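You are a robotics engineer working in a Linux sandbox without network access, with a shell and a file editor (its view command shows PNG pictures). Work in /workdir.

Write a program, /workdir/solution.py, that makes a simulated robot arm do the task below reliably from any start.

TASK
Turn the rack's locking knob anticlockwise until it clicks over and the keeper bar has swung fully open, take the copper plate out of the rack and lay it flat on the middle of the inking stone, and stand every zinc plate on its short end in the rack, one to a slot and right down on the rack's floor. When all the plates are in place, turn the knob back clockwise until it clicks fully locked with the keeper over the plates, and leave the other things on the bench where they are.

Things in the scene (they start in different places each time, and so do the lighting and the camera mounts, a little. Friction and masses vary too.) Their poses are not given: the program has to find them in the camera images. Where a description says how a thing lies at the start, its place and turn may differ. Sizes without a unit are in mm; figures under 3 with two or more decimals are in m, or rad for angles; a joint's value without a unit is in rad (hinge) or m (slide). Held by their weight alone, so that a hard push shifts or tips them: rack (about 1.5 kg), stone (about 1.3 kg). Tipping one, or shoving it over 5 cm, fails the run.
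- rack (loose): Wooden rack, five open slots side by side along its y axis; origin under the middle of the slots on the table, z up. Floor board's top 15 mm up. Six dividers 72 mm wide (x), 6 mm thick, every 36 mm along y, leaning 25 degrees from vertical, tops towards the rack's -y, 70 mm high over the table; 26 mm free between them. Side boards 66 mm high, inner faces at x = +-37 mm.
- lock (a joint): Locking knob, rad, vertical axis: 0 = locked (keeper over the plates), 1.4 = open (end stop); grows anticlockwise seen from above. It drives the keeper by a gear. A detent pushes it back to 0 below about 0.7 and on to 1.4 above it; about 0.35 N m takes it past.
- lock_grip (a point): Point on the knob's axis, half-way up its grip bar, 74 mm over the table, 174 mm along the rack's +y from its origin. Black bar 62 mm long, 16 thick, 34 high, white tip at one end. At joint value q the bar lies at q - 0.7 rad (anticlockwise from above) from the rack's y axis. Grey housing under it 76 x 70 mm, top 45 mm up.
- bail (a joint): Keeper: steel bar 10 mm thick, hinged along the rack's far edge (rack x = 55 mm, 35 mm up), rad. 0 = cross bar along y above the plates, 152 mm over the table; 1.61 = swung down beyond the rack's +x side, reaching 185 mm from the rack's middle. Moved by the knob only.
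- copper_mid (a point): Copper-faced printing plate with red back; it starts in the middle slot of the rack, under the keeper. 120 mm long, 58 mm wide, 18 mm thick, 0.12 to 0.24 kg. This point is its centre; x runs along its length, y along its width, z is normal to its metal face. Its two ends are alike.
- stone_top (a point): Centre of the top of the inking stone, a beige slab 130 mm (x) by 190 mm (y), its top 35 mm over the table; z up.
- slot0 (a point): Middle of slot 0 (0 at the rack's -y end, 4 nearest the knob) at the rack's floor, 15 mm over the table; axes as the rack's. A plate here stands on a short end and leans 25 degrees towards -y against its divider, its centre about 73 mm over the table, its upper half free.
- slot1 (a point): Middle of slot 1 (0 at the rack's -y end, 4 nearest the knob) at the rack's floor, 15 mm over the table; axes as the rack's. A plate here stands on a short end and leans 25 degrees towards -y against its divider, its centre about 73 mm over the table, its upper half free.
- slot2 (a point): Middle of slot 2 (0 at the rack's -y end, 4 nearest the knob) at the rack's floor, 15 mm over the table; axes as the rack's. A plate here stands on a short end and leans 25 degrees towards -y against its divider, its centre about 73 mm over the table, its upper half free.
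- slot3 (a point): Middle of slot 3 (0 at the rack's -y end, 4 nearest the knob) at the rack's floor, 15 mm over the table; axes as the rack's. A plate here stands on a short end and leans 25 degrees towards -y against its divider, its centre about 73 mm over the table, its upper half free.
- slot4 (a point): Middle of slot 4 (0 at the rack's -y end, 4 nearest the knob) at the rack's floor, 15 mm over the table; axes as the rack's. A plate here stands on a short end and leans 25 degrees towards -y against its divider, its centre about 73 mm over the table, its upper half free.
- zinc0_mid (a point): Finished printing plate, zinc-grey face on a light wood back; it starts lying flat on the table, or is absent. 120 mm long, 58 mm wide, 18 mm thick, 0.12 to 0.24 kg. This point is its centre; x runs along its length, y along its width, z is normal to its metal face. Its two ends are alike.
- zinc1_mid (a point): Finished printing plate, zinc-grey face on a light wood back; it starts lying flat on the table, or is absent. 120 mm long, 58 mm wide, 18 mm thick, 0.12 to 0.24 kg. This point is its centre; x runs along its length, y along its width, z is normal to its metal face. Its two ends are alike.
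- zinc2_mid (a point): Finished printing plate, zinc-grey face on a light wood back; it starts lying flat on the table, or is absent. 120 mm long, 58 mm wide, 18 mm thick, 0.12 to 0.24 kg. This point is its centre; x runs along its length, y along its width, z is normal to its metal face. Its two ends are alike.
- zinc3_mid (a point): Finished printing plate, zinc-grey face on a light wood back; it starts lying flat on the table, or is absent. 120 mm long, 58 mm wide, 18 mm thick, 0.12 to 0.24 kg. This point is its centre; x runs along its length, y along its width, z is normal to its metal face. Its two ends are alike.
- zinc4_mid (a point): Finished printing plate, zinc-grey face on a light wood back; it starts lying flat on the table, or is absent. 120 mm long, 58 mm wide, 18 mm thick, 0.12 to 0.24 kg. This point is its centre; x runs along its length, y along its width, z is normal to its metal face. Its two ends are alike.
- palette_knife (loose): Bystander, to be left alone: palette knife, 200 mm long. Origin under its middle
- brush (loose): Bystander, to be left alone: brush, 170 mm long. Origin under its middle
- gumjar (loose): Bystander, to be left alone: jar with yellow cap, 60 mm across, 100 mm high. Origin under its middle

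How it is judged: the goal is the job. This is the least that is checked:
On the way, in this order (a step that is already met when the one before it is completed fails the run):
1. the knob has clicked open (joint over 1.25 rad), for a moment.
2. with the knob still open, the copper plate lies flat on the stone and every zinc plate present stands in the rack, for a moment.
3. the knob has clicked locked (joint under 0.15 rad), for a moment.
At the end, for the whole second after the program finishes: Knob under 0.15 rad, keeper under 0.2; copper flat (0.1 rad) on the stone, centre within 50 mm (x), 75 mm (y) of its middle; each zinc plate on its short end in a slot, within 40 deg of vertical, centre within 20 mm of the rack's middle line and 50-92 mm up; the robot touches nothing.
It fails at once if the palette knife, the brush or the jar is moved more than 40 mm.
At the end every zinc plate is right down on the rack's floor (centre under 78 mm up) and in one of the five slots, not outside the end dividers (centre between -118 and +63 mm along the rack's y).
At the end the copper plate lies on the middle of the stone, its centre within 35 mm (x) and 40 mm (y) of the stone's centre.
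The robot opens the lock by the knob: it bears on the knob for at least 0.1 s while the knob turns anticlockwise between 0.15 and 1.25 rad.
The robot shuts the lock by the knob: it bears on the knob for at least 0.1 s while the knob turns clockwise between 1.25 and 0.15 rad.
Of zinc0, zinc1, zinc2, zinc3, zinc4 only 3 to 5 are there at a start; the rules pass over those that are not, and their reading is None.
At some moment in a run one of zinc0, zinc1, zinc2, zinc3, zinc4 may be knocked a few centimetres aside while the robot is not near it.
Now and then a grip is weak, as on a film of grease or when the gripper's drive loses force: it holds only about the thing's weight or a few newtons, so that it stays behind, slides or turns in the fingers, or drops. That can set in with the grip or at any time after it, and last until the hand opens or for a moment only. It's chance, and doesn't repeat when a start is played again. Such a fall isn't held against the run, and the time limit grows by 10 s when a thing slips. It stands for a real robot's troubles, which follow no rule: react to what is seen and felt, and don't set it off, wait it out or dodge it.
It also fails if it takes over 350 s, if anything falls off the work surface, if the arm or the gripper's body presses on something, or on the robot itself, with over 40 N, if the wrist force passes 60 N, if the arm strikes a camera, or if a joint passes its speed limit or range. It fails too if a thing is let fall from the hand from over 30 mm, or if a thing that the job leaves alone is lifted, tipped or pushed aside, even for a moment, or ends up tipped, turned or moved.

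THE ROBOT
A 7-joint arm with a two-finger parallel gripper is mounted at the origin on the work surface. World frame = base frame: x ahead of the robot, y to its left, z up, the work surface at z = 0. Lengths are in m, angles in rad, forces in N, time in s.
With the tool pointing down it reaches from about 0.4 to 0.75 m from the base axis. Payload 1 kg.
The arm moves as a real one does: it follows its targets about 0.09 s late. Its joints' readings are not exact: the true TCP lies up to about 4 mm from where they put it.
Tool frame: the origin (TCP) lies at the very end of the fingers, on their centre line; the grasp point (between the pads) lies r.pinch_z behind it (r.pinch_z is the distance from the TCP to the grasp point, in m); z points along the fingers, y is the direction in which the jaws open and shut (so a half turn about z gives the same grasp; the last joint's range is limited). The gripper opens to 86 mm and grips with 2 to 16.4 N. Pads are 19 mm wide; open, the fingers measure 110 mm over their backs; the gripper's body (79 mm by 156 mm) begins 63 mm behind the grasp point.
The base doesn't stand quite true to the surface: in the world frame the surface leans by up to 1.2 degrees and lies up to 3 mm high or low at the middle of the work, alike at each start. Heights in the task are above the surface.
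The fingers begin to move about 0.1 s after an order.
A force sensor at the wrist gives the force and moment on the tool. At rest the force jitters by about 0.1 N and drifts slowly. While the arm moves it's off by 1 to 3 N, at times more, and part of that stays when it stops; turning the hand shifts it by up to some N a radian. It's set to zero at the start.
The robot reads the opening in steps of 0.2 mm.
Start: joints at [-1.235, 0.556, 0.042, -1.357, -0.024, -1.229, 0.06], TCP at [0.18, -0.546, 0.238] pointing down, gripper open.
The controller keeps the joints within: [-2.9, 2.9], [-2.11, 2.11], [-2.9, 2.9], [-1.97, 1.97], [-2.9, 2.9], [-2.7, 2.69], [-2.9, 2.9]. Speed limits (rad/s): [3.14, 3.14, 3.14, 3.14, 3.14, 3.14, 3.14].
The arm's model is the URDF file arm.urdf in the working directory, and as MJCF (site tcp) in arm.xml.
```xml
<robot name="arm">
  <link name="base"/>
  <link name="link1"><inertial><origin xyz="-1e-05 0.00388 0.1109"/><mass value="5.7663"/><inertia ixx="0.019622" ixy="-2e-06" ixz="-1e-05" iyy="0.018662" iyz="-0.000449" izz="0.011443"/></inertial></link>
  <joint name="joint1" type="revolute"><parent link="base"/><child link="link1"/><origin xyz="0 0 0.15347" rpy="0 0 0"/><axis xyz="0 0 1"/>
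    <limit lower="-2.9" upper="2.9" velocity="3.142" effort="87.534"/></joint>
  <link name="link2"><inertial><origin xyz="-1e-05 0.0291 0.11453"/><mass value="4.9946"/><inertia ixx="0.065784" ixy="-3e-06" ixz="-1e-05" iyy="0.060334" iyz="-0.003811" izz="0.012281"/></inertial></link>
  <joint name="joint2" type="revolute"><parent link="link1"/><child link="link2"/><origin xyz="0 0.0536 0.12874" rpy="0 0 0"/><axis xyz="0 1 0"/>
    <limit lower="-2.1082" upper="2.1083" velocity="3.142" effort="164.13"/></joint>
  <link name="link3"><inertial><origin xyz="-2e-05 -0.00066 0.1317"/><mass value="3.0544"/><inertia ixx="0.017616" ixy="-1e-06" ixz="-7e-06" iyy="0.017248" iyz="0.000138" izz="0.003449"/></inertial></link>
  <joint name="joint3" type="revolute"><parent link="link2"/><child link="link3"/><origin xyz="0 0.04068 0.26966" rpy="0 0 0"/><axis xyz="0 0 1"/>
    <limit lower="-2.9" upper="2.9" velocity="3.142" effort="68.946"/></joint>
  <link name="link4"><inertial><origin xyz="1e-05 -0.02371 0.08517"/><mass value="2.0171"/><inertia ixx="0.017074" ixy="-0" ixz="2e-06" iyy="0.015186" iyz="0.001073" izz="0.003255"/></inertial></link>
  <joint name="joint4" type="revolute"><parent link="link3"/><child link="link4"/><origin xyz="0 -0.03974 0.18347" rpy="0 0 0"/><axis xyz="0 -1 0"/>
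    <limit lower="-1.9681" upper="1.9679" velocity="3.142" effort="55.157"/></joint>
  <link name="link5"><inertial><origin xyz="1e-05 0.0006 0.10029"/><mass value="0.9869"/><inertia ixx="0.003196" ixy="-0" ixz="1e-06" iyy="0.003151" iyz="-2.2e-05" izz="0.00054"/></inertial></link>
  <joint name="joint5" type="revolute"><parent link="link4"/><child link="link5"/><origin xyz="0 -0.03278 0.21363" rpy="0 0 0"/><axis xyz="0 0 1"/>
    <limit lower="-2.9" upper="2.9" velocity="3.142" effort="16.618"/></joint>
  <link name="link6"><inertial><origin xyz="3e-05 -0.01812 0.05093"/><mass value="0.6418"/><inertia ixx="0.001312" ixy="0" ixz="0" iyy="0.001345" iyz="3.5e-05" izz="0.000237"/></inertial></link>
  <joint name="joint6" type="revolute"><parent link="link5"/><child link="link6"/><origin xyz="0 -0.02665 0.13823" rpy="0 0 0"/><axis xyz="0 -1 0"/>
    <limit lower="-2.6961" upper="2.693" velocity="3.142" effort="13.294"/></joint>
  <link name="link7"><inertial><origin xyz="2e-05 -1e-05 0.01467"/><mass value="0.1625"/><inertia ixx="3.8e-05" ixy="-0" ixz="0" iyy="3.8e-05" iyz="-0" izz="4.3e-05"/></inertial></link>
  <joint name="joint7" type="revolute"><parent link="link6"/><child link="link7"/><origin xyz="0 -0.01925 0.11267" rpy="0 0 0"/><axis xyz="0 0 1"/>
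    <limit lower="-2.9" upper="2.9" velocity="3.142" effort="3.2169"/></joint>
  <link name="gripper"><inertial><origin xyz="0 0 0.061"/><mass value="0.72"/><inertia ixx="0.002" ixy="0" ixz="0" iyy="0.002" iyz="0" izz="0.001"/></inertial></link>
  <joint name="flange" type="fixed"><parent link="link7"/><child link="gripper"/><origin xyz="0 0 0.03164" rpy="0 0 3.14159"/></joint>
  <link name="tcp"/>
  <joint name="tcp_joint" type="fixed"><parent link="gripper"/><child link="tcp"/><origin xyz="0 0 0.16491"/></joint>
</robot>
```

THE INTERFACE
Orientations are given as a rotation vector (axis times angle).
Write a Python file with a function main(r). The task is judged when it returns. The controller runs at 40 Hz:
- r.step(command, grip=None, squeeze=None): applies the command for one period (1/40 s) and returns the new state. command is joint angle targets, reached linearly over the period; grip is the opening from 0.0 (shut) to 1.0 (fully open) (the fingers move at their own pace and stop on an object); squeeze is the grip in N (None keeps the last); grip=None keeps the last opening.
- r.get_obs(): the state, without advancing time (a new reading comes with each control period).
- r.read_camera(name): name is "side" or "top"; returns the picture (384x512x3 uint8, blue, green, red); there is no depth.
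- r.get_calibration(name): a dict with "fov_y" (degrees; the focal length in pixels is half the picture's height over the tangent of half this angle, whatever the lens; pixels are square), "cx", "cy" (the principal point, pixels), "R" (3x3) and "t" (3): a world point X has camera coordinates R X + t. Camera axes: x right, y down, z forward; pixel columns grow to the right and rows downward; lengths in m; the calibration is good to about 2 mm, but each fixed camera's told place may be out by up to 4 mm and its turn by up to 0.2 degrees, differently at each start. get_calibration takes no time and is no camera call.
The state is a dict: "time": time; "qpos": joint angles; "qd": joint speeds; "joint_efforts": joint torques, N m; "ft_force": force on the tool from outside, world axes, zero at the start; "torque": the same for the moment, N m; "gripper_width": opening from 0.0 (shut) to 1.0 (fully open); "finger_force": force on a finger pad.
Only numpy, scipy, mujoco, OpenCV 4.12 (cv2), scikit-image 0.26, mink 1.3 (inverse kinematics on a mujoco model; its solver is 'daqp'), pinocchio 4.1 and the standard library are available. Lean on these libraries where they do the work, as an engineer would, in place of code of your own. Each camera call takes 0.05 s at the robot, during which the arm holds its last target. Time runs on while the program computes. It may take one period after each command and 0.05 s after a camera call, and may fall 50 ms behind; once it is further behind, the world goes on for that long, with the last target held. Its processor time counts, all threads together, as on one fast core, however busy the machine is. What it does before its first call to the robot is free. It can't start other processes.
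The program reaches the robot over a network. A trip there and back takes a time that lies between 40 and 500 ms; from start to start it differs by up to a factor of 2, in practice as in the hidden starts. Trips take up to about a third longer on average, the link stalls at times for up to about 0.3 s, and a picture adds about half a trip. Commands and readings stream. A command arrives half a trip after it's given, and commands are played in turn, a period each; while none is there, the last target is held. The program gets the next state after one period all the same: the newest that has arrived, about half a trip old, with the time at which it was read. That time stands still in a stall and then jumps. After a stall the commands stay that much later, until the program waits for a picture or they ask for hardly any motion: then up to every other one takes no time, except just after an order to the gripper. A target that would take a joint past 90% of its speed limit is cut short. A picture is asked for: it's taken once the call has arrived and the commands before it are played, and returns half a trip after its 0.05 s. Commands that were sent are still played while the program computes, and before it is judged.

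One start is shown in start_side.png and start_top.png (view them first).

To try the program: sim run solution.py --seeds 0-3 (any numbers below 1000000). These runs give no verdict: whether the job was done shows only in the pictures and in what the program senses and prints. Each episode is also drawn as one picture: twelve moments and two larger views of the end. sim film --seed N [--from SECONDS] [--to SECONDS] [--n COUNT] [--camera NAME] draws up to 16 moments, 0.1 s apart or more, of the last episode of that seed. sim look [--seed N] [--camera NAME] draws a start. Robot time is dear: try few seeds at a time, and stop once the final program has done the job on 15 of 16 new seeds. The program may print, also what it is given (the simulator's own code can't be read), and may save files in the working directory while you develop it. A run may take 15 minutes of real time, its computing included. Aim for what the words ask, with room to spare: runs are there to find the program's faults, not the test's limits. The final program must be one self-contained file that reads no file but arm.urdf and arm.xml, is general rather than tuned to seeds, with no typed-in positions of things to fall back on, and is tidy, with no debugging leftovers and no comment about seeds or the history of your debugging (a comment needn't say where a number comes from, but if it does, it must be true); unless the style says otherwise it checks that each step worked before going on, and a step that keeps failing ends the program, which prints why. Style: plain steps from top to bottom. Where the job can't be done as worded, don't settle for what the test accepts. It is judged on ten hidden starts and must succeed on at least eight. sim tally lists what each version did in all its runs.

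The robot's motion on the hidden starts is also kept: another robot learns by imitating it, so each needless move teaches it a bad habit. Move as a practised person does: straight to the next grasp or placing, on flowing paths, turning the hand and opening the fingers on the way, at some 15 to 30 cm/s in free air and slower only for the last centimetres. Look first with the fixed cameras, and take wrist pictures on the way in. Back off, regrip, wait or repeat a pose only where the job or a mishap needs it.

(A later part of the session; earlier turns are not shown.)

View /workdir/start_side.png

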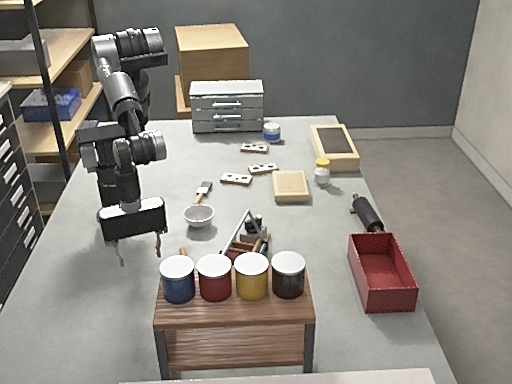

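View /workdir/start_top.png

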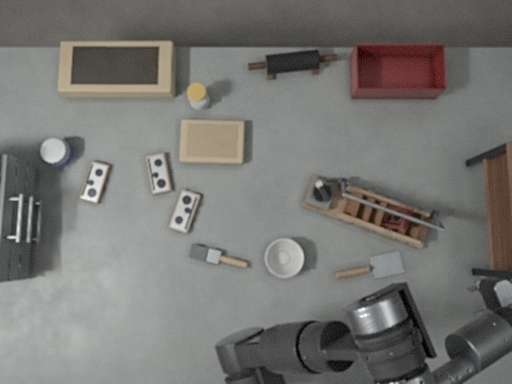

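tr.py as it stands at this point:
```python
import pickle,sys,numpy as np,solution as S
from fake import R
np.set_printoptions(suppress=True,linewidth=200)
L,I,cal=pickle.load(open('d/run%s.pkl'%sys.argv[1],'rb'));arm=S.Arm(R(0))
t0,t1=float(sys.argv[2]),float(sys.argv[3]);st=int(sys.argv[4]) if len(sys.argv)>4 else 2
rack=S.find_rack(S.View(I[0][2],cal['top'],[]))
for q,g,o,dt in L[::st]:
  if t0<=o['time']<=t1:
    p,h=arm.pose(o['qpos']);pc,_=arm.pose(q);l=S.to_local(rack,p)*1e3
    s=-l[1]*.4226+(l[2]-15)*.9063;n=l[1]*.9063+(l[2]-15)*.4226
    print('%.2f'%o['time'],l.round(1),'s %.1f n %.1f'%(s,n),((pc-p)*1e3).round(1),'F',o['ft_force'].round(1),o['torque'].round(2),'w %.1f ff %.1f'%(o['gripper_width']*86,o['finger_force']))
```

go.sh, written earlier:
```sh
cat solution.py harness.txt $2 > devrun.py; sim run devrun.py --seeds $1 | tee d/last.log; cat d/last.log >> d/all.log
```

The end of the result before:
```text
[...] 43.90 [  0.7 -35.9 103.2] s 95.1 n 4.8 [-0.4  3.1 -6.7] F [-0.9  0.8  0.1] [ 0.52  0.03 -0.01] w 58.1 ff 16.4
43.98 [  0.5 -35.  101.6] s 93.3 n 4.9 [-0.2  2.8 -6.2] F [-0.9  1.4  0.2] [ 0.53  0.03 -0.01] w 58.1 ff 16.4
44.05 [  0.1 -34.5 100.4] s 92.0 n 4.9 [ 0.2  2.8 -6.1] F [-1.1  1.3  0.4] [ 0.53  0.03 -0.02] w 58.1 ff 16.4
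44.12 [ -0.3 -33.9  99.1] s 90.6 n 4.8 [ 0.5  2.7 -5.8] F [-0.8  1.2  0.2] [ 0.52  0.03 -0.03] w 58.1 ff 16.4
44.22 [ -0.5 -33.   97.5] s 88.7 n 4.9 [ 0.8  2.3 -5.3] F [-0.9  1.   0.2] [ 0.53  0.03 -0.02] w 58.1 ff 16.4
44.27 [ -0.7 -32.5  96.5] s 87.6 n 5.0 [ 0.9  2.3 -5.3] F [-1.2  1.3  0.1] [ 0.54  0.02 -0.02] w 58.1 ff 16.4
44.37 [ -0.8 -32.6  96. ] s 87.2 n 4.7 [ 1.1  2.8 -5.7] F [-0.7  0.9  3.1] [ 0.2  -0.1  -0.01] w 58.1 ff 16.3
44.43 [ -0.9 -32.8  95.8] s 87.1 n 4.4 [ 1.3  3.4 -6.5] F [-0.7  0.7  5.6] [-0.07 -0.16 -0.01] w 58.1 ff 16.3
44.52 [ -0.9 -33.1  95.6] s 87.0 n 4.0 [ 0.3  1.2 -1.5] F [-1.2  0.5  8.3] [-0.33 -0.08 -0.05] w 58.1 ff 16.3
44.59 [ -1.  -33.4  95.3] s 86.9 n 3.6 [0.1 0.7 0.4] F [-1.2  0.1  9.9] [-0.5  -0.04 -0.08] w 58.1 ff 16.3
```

```bash
cd /workdir && cat > faults.txt <<'E'

# ---- fault injection (development only): {n-th plate grasp: (mode, trigger)}
_F = {'n': 0, 't': 0, 'on': None, 'k': 0}
_gr = Arm.grips
def _g(s, th):
    ok = _gr(s, th)
    if ok and th == PLATE_WIDTH: _F['n'] += 1; _F['t'] = 0; _F['on'] = PLAN.get(_F['n']); _F['k'] = 0; _F['p'] = s.pose()[0]
    return ok
Arm.grips = _g
def _step(s):
    grip, squeeze, mask = s.gap / JAW_SPAN, SQUEEZE, False
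    if s.gap > 0: _F['on'] = None
    if _F['on']:
        _F['t'] += PERIOD; mode, trig = _F['on']; p = s.pose()[0]
        if _F['k'] or trig(_F['t'], p):
            if not _F['k']: _log('FAULT', mode, p)
            _F['k'] += 1
            if mode in ('grease', 'weak'): squeeze = 2.0; mask = mode == 'grease'
            if mode == 'drop' and _F['k'] < 10: grip = 0.75
    s.state = dict(s.robot.step(s.q, grip=grip, squeeze=squeeze))
    if mask: s.state['finger_force'] = SQUEEZE
    s.forces.append(s.state['ft_force'])
Arm.step = _step
E
cat > f1.txt <<'E'
PLAN = {1: ('grease', lambda t, p: t > 1.2), 3: ('grease', lambda t, p: t > 0.3), 4: ('grease', lambda t, p: t > 2), 6: ('weak', lambda t, p: p[1] < -0.2 and p[2] < 0.19)}
E
cat > f2.txt <<'E'
PLAN = {1: ('drop', lambda t, p: t > 2.0), 3: ('drop', lambda t, p: t > 1.5), 5: ('drop', lambda t, p: p[1] < -0.25 and p[2] < 0.19), 8: ('drop', lambda t, p: t > 2.5)}
E
cat faults.txt f1.txt > x.txt; sh go.sh 20 x.txt | sed 's/np.float64//g'; cat faults.txt f2.txt > x.txt; sh go.sh 21 x.txt | sed 's/np.float64//g'
```

```text
seed 20: ran (71.16 s, 1.39 s of it while the program computed)
  peaks (forces smoothed over 0.04 s; joint_speed as a share of its limit): {'wrist_N': 18.99, 'joint_speed': 0.44}
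  printed:
    key 101017
    0.0 start [ 0.4051 -0.2293 -0.3396] [ 0.7062 -0.0088 -0.0873] 3
    6.2 opened [-1.5528 -0.7686 -0.    ]
    8.6   unrack_copper done to end 0.0 
    10.3 FAULT grease [ 0.4756 -0.227   0.2137]
    12.9   carry_to_stone touch to end 15.5 
    13.0 pick aim -0.9 P([ 0.449  0.331 -1.966] Zn face 0.000 [0. 0.]) 40 1 0.023 0.082 room 0.013
    22.6   rack_zinc touch to end 18.8 
    22.8 pick aim -0.9 P([0.568 0.152 2.04 ] Zn face 0.000 [0. 0.]) 40 1 0.023 0.082 room 0.017
    27.5 FAULT grease [0.5818 0.1323 0.0501]
    30.6   rack_zinc touch to end 77.6 
    A zinc plate caught on a divider.
    32.2   rack_zinc touch to end 69.0 
    A zinc plate would not go into its slot.
    32.8   rack_zinc done to end 0.0 
    37.3   lay_down touch to end 22.1 
    40.0   search done to end 0.0 
    40.0   note P([0.57  0.066 1.575] Zn face 0.000 [0. 0.]) n 3 filled {0: 'face'} missing False cu None rack [0. 0. 0.]
    40.0 pick aim 4.1 P([0.57  0.066 1.575] Zn face 0.000 [0. 0.]) 32 1 0.023 0.082 room 0.014
    45.9 FAULT grease [ 0.3918 -0.2739  0.2252]
    48.5   rack_zinc touch to end 16.1 
    48.6 pick aim 4.1 P([0.435 0.102 3.1  ] Zn face 0.000 [0. 0.]) 40 1 0.023 0.082 room 0.042
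    53.4   rack_zinc lost to end 352.7 falter
    A zinc plate slipped.
    55.3   search done to end 0.0 
    55.3   note P([0.435 0.102 3.117] Zn face 0.000 [0. 0.]) n 2 filled {0: 'face', 1: 'face'} missing False cu None rack [0. 0. 0.]
    55.3 pick aim 4.1 P([0.435 0.102 3.117] Zn face 0.000 [0. 0.]) 40 1 0.023 0.082 room 0.043
    61.3 FAULT weak [ 0.3924 -0.2643  0.1897]
    63.6   rack_zinc touch to end 15.0 falter
    69.7   main done to end 0.0 
    Done: the copper plate is on the stone and 3 zinc plates are locked in the rack.
seed 20 drawn, picture: /workdir/pics/film_27_20.png
1 run
seed 21: ran (69.0 s, 1.45 s of it while the program computed)
  peaks (forces smoothed over 0.04 s; joint_speed as a share of its limit): {'wrist_N': 19.82, 'joint_speed': 0.45}
  printed:
    key 050772
    0.0 start [ 0.566  -0.2641 -0.3148] [0.6612 0.1312 0.0873] 3
    6.3 opened [ 3.9739 -1.7147  0.    ]
    8.7   unrack_copper done to end 0.0 
    11.2 FAULT drop [0.6398 0.0076 0.1914]
    11.8   carry_to_stone slip to end 124.2 falter
    The copper plate slipped.
    12.1   lay_down lost to end 133.3 falter
    14.6   search done to end 0.0 
    14.6   note P([ 0.65  -0.016  2.389] Cu face 0.018 [ 0.33 -0.  ]) n 4 filled {} missing False cu None rack [0. 0. 0.]
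    14.6 pick aim 0.0 P([ 0.65  -0.016  2.389] Cu face 0.018 [ 0.33 -0.  ]) 0 1 0.0 0.072 room -0.004
    22.8   lay_down touch to end 17.4 
    25.4   search done to end 0.0 
    25.4   note P([0.511 0.184 1.592] Cu face 0.000 [0. 0.]) n 4 filled {} missing False cu None rack [0. 0. 0.]
    25.4 pick aim 0.0 P([0.511 0.184 1.592] Cu face 0.000 [0. 0.]) 15 1 0.0 0.082 room 0.024
    30.7 FAULT drop [0.6571 0.1338 0.0968]
    31.5   carry_to_stone touch to end 23.3 falter
    31.7 pick aim 0.0 P([ 0.621  0.339 -1.639] Zn face 0.000 [0. 0.]) 40 1 0.023 0.082 room 0.022
    41.0   rack_zinc touch to end 6.8 
    41.1   note P([0.658 0.138 1.689] Cu face 0.035 [-0. -0.]) n 3 filled {0: 'face'} missing False cu None rack [0. 0. 0.]
    41.1 pick aim 0.0 P([ 0.474  0.48  -2.291] Zn face 0.000 [0. 0.]) 32 1 0.023 0.082 room 0.132
    46.4   note P([ 0.502  0.015 -0.341] Zn face 0.000 [0. 0.]) n 3 filled {0: 'face'} missing False cu None rack [0. 0. 0.]
    50.8 FAULT drop [ 0.5344 -0.335   0.1868]
    51.7   rack_zinc lost to end 57.1 falter
    A zinc plate slipped.
    53.9   search done to end 0.0 
    53.9   note n 2 filled {0: 'face'} missing True cu None rack [0. 0. 0.]
    53.9   note n 2 filled {0: 'face', 1: 'face'} missing False cu None rack [0. 0. 0.]
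    53.9 pick aim 0.0 P([ 0.502  0.015 -0.341] Zn face 0.000 [0. 0.]) 40 1 0.023 0.082 room 0.013
    61.7   rack_zinc touch to end 12.8 
    67.5   main done to end 0.0 
    Done: the copper plate is on the stone and 3 zinc plates are locked in the rack.
seed 21 drawn, picture: /workdir/pics/film_28_21.png
1 run
```

View /workdir/pics/film_27_20.png

View /workdir/pics/film_28_21.png

```bash
cd /workdir && python tr.py 101017 50.0 53.6 4; sim tally | tail -3; cat show.py
```

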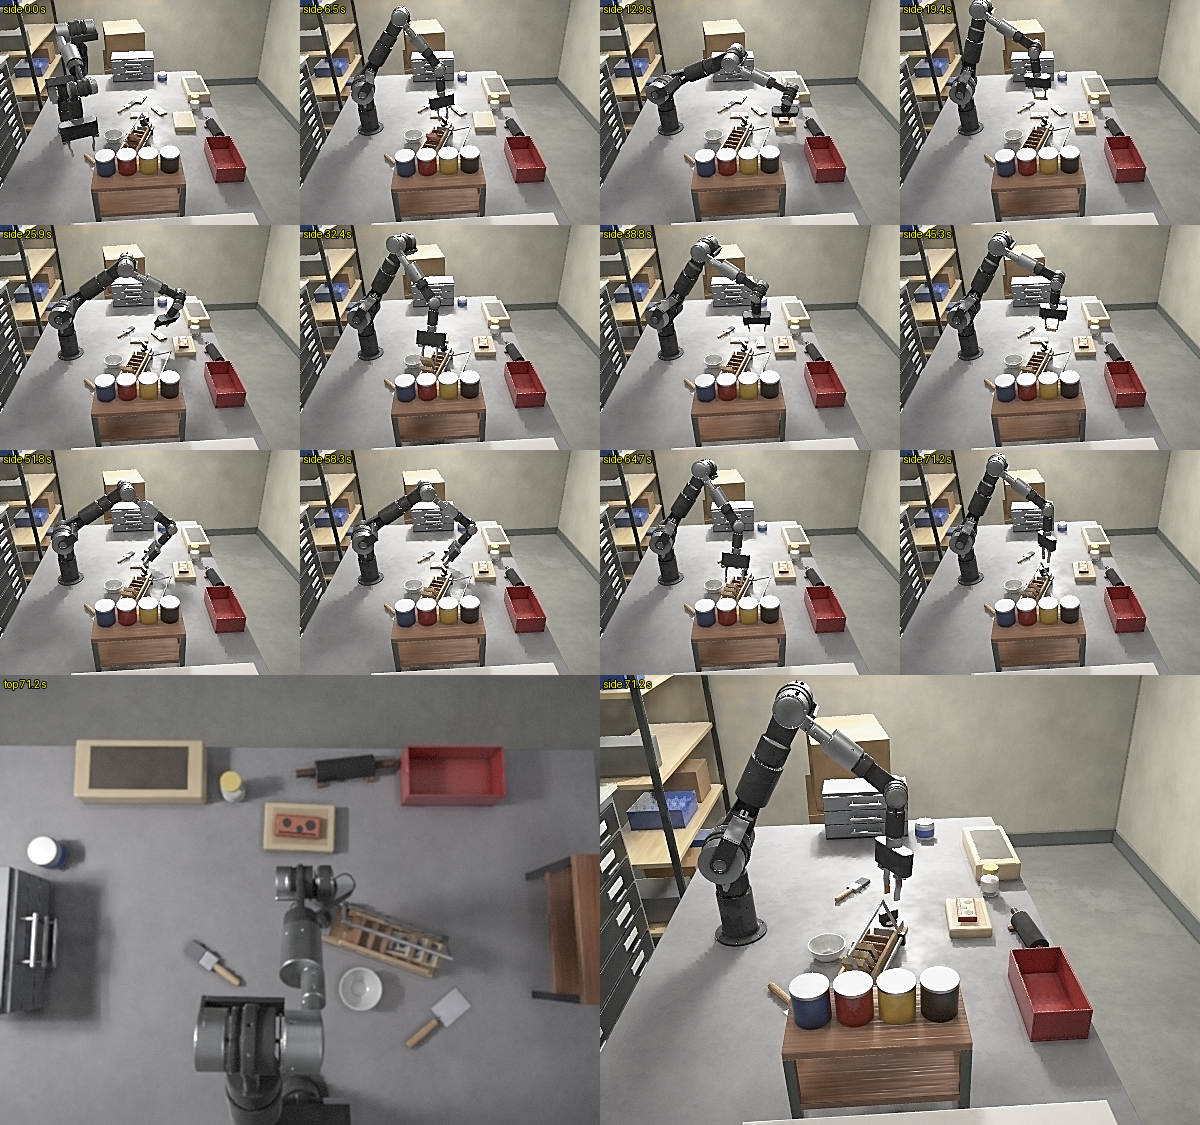

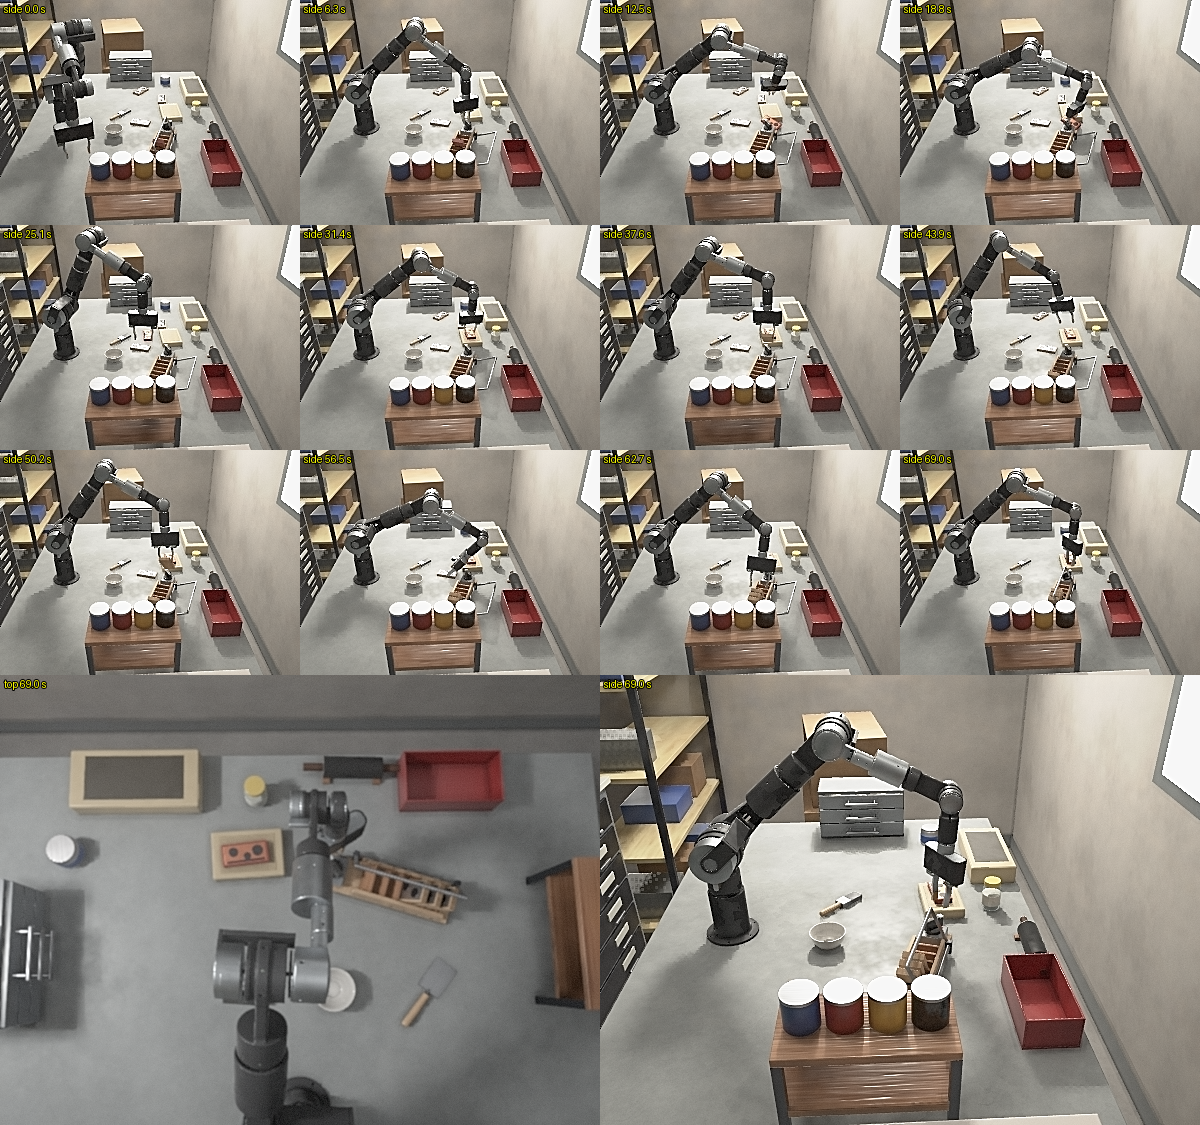

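```text
50.09 [  9.4  28.9 172.8] s 130.8 n 92.8 [21.3 68.3 -8.3] F [ 2.3  0.6 -1.7] [ 0.25 -0.23  0.  ] w 81.9 ff 0.0
50.19 [ 10.8  52.4 171.2] s 119.4 n 113.5 [17.1 74.1 -8.6] F [ 2.6  0.1 -1.4] [ 0.3  -0.41  0.06] w 81.9 ff 0.0
50.29 [  6.7  70.8 171.6] s 112.0 n 130.4 [ 18.8  83.  -11.1] F [ 0.2 -0.2 -0.5] [ 0.15 -0.2  -0.  ] w 81.9 ff 0.0
50.39 [  4.5  99.8 169.4] s 97.7 n 155.7 [ 14.2  82.7 -11.2] F [ 0.6  0.4 -0.4] [ 0.22 -0.26 -0.01] w 81.9 ff 0.0
50.49 [  0.3 127.4 167.3] s 84.2 n 179.9 [ 11.1  83.  -11.7] F [-0.6 -0.8  0. ] [ 0.17 -0.26  0.01] w 81.9 ff 0.0
50.59 [ -5.  154.3 165.2] s 70.9 n 203.3 [  8.5  83.8 -12.3] F [ 0.9 -0.9  0.4] [ 0.14 -0.27  0.  ] w 81.9 ff 0.0
50.69 [-11.3 181.7 162.6] s 57.0 n 227.1 [  6.   83.7 -12.9] F [-0.6 -0.2  1. ] [ 0.12 -0.28  0.  ] w 81.9 ff 0.0
50.79 [-18.2 208.4 159.9] s 43.2 n 250.1 [  4.1  83.  -17.3] F [-1.  -0.9  1.4] [ 0.09 -0.29  0.02] w 81.9 ff 0.0
50.88 [-25.3 232.9 157.2] s 30.4 n 271.1 [  2.9  80.  -28.9] F [-1.  -1.   2.2] [ 0.06 -0.31  0.01] w 81.9 ff 0.0
50.98 [-33.4 259.4 153.6] s 16.0 n 293.7 [  1.7  66.5 -47. ] F [-1.3 -1.3  2.1] [ 0.04 -0.31  0.01] w 81.9 ff 0.0
51.09 [-41.5 286.8 144.5] s -3.8 n 314.7 [ -0.1  44.  -63.8] F [-0.3 -1.6  3.9] [ 0.02 -0.31  0.01] w 81.9 ff 0.0
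51.19 [-48.1 307.2 128. ] s -27.4 n 326.1 [ -1.7  23.5 -69.5] F [-0.2 -1.6  3.2] [ 0.01 -0.36 -0.  ] w 81.9 ff 0.0
51.29 [-53.  318.8 105.2] s -53.0 n 327.0 [ -2.   11.1 -61.1] F [ 0.2 -2.5  3.7] [-0.   -0.35 -0.  ] w 81.9 ff 0.0
51.39 [-55.4 323.   78.8] s -78.6 n 319.7 [ -1.8   6.6 -41.9] F [-1.2 -3.2  2.4] [-0.04 -0.36  0.02] w 81.9 ff 0.0
51.49 [-54.5 324.   58.3] s -97.7 n 311.9 [ -3.2   6.3 -25.5] F [-0.8 -3.7  2.3] [-0.06 -0.4   0.03] w 81.9 ff 0.0
51.59 [-55.8 324.9  45. ] s -110.1 n 307.1 [ -2.3   5.2 -16.2] F [-0.2 -3.6  2.2] [-0.06 -0.39  0.03] w 81.9 ff 0.0
51.69 [-57.5 326.5  37.8] s -117.3 n 305.6 [ -1.3   3.2 -13. ] F [-1.3 -3.6  2.7] [-0.05 -0.37  0.01] w 81.9 ff 0.0
51.79 [-58.3 327.8  33.5] s -121.8 n 304.9 [ -1.1   1.8 -12.5] F [-1.1 -3.2  3.2] [-0.05 -0.36  0.03] w 81.9 ff 0.0
51.89 [-59.1 328.4  28.8] s -126.2 n 303.4 [ -0.5   1.  -10.4] F [-1.  -3.6  3. ] [-0.05 -0.36  0.03] w 81.9 ff 0.0
51.99 [-59.9 328.7  24.4] s -130.4 n 301.8 [ 0.   0.6 -6.9] F [-1.1 -3.3  2.9] [-0.06 -0.37  0.02] w 81.9 ff 0.0
52.09 [-60.5 328.7  20.3] s -134.1 n 300.2 [ 0.6  0.4 -2.8] F [-1.1 -3.4  2.7] [-0.05 -0.37  0.02] w 81.9 ff 0.0
52.55 [-60.9 329.1  17.4] s -136.9 n 299.3 [ 0.8 -0.1  0.1] F [-0.8 -3.   3.2] [ 0.04 -0.36 -0.01] w 58.1 ff 16.4
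52.65 [-60.9 329.   17.4] s -136.9 n 299.2 [1.1 0.1 1.9] F [-1.  -3.5  3. ] [-0.08 -0.37  0.  ] w 58.3 ff 5.9
52.75 [-60.9 329.   17.4] s -136.9 n 299.2 [2.  0.3 9.6] F [-1.  -3.1  2.7] [-0.03 -0.36 -0.01] w 58.3 ff 4.7
52.85 [-60.8 329.   17.4] s -136.9 n 299.2 [ 3.4  0.6 25.4] F [-1.6 -3.3  2.6] [-0.1  -0.31  0.04] w 58.3 ff 4.7
52.95 [-60.9 329.   19. ] s -135.4 n 299.9 [ 5.2  1.  47.6] F [-0.8 -3.5  1.7] [-0.04 -0.48 -0.01] w 58.3 ff 4.7
53.05 [-61.  328.9  31. ] s -124.5 n 304.8 [ 6.3  0.5 63.3] F [-1.2 -3.9  1.3] [-0.12 -0.41  0.08] w 57.1 ff 4.3
53.15 [-57.4 330.4  53.3] s -104.9 n 315.7 [ 2.7 -3.3 67.9] F [-0.3 -4.   2.3] [-0.07 -0.4   0.04] w 20.9 ff 0.0
53.25 [-56.  331.7  80. ] s -81.3 n 328.1 [ 0.7 -6.7 58.1] F [-1.8 -3.5  2.9] [-0.04 -0.37  0.01] w 2.5 ff 0.0
53.35 [-54.8 331.  108. ] s -55.6 n 339.3 [-0.2 -6.7 34.6] F [-0.6 -3.2  3.2] [-0.05 -0.36  0.02] w 0.4 ff 0.0
53.45 [-54.2 330.6 131.5] s -34.2 n 348.9 [ 0.3 -9.5 11.6] F [-0.8 -3.2  3.6] [-0.04 -0.31  0.02] w 0.4 ff 0.0
53.55 [-54.2 329.5 141.8] s -24.3 n 352.3 [  2.7 -15.6   2.1] F [-1.  -3.   3.6] [-0.05 -0.3   0.03] w 0.4 ff 0.0
version 8, devrun.py: 1 runs, on seeds 20; peak wrist force 19 N, highest fall 0 mm, largest shift of a thing to be left alone 4 mm
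version 9, devrun.py: 1 runs, on seeds 21; peak wrist force 20 N, highest fall 67 mm, largest shift of a thing to be left alone 0 mm
The program as it stands hasn't run.
import pickle,sys,cv2,numpy as np
L,I,cal=pickle.load(open('d/run%s.pkl'%sys.argv[1],'rb'))
idx=[int(a) for a in sys.argv[2].split(',')] if len(sys.argv)>2 else range(len(I))
T=[]
sc=float(sys.argv[3]) if len(sys.argv)>3 else 1
for i in idx:
    k,n,im,o=I[i];im=(im[70:310,70:470] if n=='top' else im[60:300,50:450]).copy();im=cv2.resize(im,None,fx=sc,fy=sc,interpolation=cv2.INTER_CUBIC);cv2.putText(im,'%d t=%.1f'%(i,L[k-1][2]['time'] if k else 0),(5,15),0,.5,(0,255,255));T.append(im)
w=int(5/sc)
while len(T)%w:T.append(T[0]*0)
cv2.imwrite('d/z.png',np.vstack([np.hstack(T[i:i+w]) for i in range(0,len(T),w)]))
```

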